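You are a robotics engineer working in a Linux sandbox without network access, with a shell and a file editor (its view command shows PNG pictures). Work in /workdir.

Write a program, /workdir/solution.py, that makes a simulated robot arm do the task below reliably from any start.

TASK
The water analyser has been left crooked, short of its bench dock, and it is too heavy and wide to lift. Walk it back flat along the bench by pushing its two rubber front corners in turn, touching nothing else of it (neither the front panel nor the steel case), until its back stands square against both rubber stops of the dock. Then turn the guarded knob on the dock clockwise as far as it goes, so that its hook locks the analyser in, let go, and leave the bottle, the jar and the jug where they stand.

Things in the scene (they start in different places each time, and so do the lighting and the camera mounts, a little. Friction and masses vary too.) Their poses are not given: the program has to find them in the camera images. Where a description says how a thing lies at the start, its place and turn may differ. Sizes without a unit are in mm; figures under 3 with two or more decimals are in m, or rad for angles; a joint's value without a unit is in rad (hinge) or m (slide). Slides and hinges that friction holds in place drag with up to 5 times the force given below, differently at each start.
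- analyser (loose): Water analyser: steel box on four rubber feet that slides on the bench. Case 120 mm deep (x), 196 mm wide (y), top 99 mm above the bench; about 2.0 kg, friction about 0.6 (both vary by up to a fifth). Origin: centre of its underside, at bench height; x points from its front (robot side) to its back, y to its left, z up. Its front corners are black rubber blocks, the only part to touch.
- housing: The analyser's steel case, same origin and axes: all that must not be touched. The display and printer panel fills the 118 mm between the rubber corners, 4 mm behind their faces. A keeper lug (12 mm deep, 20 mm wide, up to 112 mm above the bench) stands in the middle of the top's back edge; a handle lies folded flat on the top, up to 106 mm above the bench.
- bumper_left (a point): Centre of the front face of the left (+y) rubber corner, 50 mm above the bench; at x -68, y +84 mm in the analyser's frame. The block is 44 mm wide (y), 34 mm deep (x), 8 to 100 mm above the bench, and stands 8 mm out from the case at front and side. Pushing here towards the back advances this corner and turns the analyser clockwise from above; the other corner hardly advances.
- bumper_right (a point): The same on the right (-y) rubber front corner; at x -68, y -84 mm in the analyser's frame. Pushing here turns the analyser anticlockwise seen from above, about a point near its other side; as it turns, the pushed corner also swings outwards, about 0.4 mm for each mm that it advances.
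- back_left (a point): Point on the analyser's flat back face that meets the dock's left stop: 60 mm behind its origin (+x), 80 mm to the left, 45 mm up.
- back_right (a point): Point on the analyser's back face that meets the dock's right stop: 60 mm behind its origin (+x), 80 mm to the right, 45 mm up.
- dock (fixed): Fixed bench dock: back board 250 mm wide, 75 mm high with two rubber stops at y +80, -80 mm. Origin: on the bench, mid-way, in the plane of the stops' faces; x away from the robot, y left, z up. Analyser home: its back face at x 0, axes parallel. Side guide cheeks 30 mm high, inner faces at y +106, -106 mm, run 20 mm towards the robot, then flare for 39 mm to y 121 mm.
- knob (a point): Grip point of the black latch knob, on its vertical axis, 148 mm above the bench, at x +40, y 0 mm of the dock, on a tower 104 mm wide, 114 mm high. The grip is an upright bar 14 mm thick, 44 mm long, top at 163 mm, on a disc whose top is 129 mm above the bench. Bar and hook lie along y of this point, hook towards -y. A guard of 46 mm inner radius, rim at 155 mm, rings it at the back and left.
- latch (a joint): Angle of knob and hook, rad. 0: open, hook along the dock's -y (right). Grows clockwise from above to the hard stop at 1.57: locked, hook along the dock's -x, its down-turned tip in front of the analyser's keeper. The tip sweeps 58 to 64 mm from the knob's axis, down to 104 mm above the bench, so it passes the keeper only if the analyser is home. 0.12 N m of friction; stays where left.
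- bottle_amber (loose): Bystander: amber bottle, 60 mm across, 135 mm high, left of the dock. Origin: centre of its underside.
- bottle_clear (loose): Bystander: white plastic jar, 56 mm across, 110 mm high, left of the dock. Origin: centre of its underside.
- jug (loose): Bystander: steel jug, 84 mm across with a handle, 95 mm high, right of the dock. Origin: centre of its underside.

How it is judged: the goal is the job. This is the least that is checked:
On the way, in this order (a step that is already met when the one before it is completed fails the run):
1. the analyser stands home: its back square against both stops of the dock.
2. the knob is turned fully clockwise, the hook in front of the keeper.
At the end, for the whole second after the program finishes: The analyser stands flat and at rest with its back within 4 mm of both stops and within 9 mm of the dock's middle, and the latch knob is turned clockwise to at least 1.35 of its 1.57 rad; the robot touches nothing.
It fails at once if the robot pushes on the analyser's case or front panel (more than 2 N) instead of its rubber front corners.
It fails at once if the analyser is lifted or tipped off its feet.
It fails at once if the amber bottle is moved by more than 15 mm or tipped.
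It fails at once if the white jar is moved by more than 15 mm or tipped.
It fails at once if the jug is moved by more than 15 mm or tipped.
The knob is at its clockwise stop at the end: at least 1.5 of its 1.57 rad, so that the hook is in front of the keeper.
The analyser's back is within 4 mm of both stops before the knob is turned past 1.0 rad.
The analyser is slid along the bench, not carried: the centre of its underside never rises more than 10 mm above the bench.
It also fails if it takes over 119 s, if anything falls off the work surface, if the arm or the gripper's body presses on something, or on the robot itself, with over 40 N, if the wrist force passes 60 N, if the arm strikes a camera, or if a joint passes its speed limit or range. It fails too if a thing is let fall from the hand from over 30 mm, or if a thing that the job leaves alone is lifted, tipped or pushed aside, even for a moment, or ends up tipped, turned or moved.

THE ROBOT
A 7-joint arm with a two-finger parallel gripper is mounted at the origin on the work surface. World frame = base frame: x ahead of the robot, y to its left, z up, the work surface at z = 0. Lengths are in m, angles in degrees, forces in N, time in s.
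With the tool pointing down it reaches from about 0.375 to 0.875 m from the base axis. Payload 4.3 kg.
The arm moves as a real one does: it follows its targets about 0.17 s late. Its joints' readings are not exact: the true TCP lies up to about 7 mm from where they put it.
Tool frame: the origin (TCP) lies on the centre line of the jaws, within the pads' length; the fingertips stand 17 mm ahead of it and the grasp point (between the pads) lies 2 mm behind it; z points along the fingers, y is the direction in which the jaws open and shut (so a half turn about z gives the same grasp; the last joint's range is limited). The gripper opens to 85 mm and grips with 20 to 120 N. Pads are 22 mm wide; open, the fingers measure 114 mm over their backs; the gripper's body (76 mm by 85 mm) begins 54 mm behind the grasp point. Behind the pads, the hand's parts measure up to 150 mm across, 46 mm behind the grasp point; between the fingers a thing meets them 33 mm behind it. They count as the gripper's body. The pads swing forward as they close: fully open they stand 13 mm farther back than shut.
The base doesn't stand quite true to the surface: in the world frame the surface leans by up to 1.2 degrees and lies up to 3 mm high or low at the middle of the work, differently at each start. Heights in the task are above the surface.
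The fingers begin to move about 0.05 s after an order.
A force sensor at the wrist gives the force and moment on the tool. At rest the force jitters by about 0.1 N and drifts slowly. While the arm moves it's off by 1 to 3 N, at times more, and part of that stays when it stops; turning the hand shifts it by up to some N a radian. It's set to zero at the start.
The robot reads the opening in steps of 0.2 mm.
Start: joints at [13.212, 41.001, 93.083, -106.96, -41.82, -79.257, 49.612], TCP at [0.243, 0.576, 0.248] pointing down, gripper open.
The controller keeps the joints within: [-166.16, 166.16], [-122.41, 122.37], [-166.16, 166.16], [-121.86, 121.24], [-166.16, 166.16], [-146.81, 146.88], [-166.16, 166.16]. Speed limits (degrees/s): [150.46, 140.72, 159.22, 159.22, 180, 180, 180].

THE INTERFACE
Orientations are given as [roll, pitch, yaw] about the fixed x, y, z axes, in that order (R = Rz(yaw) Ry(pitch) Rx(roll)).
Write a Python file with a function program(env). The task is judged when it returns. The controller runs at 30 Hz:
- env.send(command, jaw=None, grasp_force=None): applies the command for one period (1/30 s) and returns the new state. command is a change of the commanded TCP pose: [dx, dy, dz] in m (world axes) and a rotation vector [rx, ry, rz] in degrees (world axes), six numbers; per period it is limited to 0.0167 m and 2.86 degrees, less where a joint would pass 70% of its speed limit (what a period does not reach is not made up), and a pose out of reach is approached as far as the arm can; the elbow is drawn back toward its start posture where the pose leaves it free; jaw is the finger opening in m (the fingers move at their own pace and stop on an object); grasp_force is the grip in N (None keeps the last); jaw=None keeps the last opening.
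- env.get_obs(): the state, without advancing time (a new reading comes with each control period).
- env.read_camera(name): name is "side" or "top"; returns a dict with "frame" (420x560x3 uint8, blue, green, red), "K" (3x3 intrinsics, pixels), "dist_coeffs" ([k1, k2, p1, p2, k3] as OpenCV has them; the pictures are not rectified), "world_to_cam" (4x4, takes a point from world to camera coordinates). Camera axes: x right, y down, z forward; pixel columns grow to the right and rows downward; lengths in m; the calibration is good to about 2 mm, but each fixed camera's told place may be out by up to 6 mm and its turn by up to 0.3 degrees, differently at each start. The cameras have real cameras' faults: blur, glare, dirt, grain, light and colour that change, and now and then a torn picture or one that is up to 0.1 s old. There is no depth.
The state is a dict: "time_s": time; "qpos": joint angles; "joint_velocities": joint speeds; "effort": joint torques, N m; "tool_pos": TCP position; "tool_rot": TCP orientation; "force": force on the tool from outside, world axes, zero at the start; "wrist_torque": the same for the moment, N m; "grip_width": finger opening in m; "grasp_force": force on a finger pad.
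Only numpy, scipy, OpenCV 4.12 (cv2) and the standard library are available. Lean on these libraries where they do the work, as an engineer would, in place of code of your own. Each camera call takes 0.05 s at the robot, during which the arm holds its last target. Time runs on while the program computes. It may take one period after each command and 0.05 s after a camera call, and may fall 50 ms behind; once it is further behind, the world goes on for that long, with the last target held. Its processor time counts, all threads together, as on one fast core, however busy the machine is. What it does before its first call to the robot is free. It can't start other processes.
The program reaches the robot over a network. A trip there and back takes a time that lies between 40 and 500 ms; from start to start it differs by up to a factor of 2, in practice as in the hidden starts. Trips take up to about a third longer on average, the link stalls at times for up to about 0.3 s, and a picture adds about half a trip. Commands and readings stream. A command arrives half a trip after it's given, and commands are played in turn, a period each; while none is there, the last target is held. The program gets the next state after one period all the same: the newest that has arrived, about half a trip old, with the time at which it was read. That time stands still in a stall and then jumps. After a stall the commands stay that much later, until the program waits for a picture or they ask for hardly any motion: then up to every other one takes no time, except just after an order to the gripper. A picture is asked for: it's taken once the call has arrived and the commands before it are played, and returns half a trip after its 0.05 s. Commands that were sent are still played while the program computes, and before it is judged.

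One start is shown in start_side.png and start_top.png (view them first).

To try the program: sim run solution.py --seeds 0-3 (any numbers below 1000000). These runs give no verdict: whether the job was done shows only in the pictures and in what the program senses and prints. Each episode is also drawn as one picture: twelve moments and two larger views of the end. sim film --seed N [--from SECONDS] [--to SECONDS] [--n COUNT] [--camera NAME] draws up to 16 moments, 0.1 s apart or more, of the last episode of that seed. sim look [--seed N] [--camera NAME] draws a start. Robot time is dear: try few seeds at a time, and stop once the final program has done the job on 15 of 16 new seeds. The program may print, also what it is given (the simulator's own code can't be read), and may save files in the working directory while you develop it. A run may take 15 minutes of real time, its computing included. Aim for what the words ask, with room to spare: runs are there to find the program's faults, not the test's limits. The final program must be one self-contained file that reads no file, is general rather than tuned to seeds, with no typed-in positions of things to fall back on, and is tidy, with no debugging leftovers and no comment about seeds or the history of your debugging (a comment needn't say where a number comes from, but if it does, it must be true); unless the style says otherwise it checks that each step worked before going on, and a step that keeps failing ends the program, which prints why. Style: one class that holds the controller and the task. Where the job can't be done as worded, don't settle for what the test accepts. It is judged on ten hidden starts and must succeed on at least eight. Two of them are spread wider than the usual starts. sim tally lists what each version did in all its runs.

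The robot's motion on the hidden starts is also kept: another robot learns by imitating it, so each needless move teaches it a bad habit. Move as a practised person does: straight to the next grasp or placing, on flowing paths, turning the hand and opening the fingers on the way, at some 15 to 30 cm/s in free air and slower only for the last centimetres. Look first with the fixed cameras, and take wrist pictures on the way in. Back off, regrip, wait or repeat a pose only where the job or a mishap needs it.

View /workdir/start_side.png

View /workdir/start_top.png

```bash
cd /workdir; ls -la; sim --help; sim run --help; sim look --help; sim film --help; nproc; python3 -c "import cv2,scipy,numpy;print(cv2.__version__,scipy.__version__,numpy.__version__)"; pip list 2>/dev/null
```

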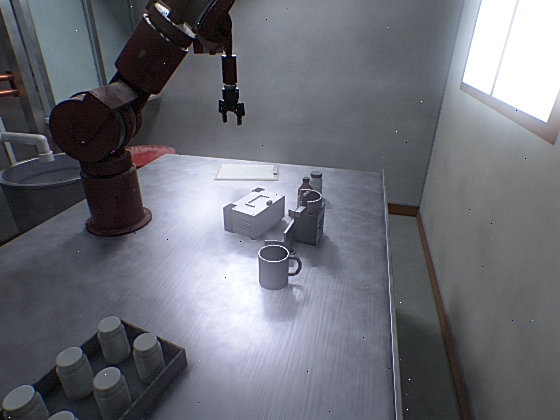

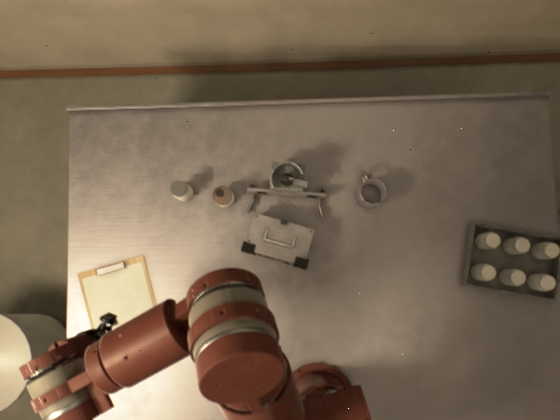

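```text
total 552
drwxr-xr-x  3 agent agent   4096 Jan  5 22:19 .
drwxr-xr-x 23 root  root    4096 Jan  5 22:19 ..
drwxr-xr-x  2 agent agent   4096 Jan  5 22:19 pics
-rw-r--r--  1 agent agent 332578 Jan  1  1970 start_side.png
-rw-r--r--  1 agent agent 214859 Jan  1  1970 start_top.png
usage: sim [-h] {run,look,film,tally} ...

positional arguments:
  {run,look,film,tally}

options:
  -h, --help            show this help message and exit
usage: sim run [-h] [--seeds SEEDS] [--film] program

positional arguments:
  program

options:
  -h, --help     show this help message and exit
  --seeds SEEDS
  --film
usage: sim look [-h] [--seed SEED] [--camera CAMERA]

options:
  -h, --help       show this help message and exit
  --seed SEED
  --camera CAMERA
usage: sim film [-h] [--seed SEED] [--from START] [--to STOP] [--n N]
                [--camera CAMERA]

options:
  -h, --help       show this help message and exit
  --seed SEED
  --from START
  --to STOP
  --n N
  --camera CAMERA
4
4.12.0 1.16.1 2.3.5
```

```bash
cd /workdir; mkdir -p data; cat > grab.py <<'E'
import numpy as np, pickle, time, os
def program(env):
    o=env.get_obs(); print(o)
    d={'obs':o,'top':[],'side':[]}
    for i in range(3):
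        for c in ('top','side'):
            d[c].append(env.read_camera(c)); print(c,env.get_obs()['time_s'])
    for c in ('top','side'):
        r=d[c][0]; print(r['K'],r['dist_coeffs'],np.linalg.inv(r['world_to_cam']))
    n='data/g_%d.pkl'%int(abs(d['top'][0]['world_to_cam'][0][3])*1e7)
    print(n)
    pickle.dump(d,open(n,'wb'))
E
time sim run grab.py --seeds 0-1; ls data pics; sim look --seed 2
```

```text
seed 0: ran (3.42 s)
  peaks (forces smoothed over 0.04 s; joint_speed as a share of its limit): {'wrist_N': 0.03, 'joint_speed': 0.0}
  printed:
    {'time_s': 0.0, 'qpos': array([  13.21244455,   41.03576547,   93.0672564 , -106.97575573,
            -41.81795207,  -79.25825021,   49.61319574]), 'joint_velocities': array([-0.10984584, -0.05676821, -0.06946217,  0.01467598,  0.06758258,
            0.1383925 ,  0.02434463]), 'effort': array([-8.36569865e-01, -1.14508674e+02,  2.62218839e+01,  2.92751174e+01,
           -1.68336071e+00, -2.86860114e-02,  7.92805363e-03]), 'tool_pos': array([0.24264456, 0.57575556, 0.24791406]), 'tool_rot': array([-1.79984228e+02,  4.09609158e-02,  6.71510349e+01]), 'force': array([0., 0., 0.]), 'wrist_torque': array([-0.00188733, -0.0012208 , -0.00283885]), 'grasp_force': 0.0, 'grip_width': 0.085383}
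    top 0.25
    side 0.5833
    top 0.9417
    side 1.2917
    top 1.6417
    side 2.0
    [[525.7875   0.     290.0875]
     [  0.     525.7875 220.175 ]
     [  0.       0.       1.    ]] [0.0297 0.     0.     0.     0.    ] [[-0.00734346 -0.99395433  0.10954848  0.39871608]
     [-0.99992076  0.00841907  0.00935922  0.02470081]
     [-0.01022494 -0.10947107 -0.99393739  1.72419846]
     [ 0.          0.          0.          1.        ]]
    [[344.4525    0.      272.12375]
     [  0.      343.56    211.46875]
     [  0.        0.        1.     ]] [-0.05142  0.05377 -0.00019  0.00067 -0.01749] [[ 0.96840131  0.11477041 -0.22141964  0.8303338 ]
     [ 0.24912214 -0.40348194  0.88042063 -0.96089072]
     [ 0.01170741 -0.90776102 -0.41932429  0.5910086 ]
     [ 0.          0.          0.          1.        ]]
    data/g_452566.pkl
seed 1: ran (3.73 s)
  peaks (forces smoothed over 0.04 s; joint_speed as a share of its limit): {'wrist_N': 0.03, 'joint_speed': 0.0}
  printed:
    {'time_s': 0.0, 'qpos': array([  13.21327709,   41.03559628,   93.06675492, -106.97657057,
            -41.81771206,  -79.25695101,   49.61220682]), 'joint_velocities': array([-0.09302206, -0.00123576,  0.11364022,  0.07998203,  0.0679352 ,
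            0.10752651,  0.04404034]), 'effort': array([-1.46838975e+00, -1.12486222e+02,  2.58108131e+01,  2.42508848e+01,
           -1.74593761e+00, -1.29118023e-02,  7.73155206e-03]), 'tool_pos': array([0.24263274, 0.5757578 , 0.2479084 ]), 'tool_rot': array([-1.79983812e+02,  4.09354335e-02,  6.71529669e+01]), 'force': array([0., 0., 0.]), 'wrist_torque': array([ 0.0028014 , -0.00640948,  0.00189631]), 'grasp_force': 0.0, 'grip_width': 0.085383}
    top 0.2833
    side 0.675
    top 1.1
    side 1.5
    top 1.9333
    side 2.3167
    [[525.7875   0.     290.0875]
     [  0.     525.7875 220.175 ]
     [  0.       0.       1.    ]] [0.0297 0.     0.     0.     0.    ] [[-2.01288970e-02 -9.94811809e-01  9.97210679e-02  4.09507648e-01]
     [-9.99793166e-01  2.03184756e-02  8.85728835e-04  5.63798797e-02]
     [-2.90731359e-03 -9.96826134e-02 -9.95015037e-01  1.74546934e+00]
     [ 0.00000000e+00  0.00000000e+00  0.00000000e+00  1.00000000e+00]]
    [[344.4525    0.      272.12375]
     [  0.      343.56    211.46875]
     [  0.        0.        1.     ]] [-0.05142  0.05377 -0.00019  0.00067 -0.01749] [[ 0.97131418  0.06645372 -0.22832579  0.8398423 ]
     [ 0.23406822 -0.43660667  0.86866949 -0.93924745]
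     [-0.04196225 -0.89719481 -0.43963695  0.61062949]
     [ 0.          0.          0.          1.        ]]
    data/g_696857.pkl
2 run
data:
g_452566.pkl
g_696857.pkl

pics:
picture: /workdir/pics/look_1.png

real	0m4.614s
user	0m0.035s
sys	0m0.002s
```

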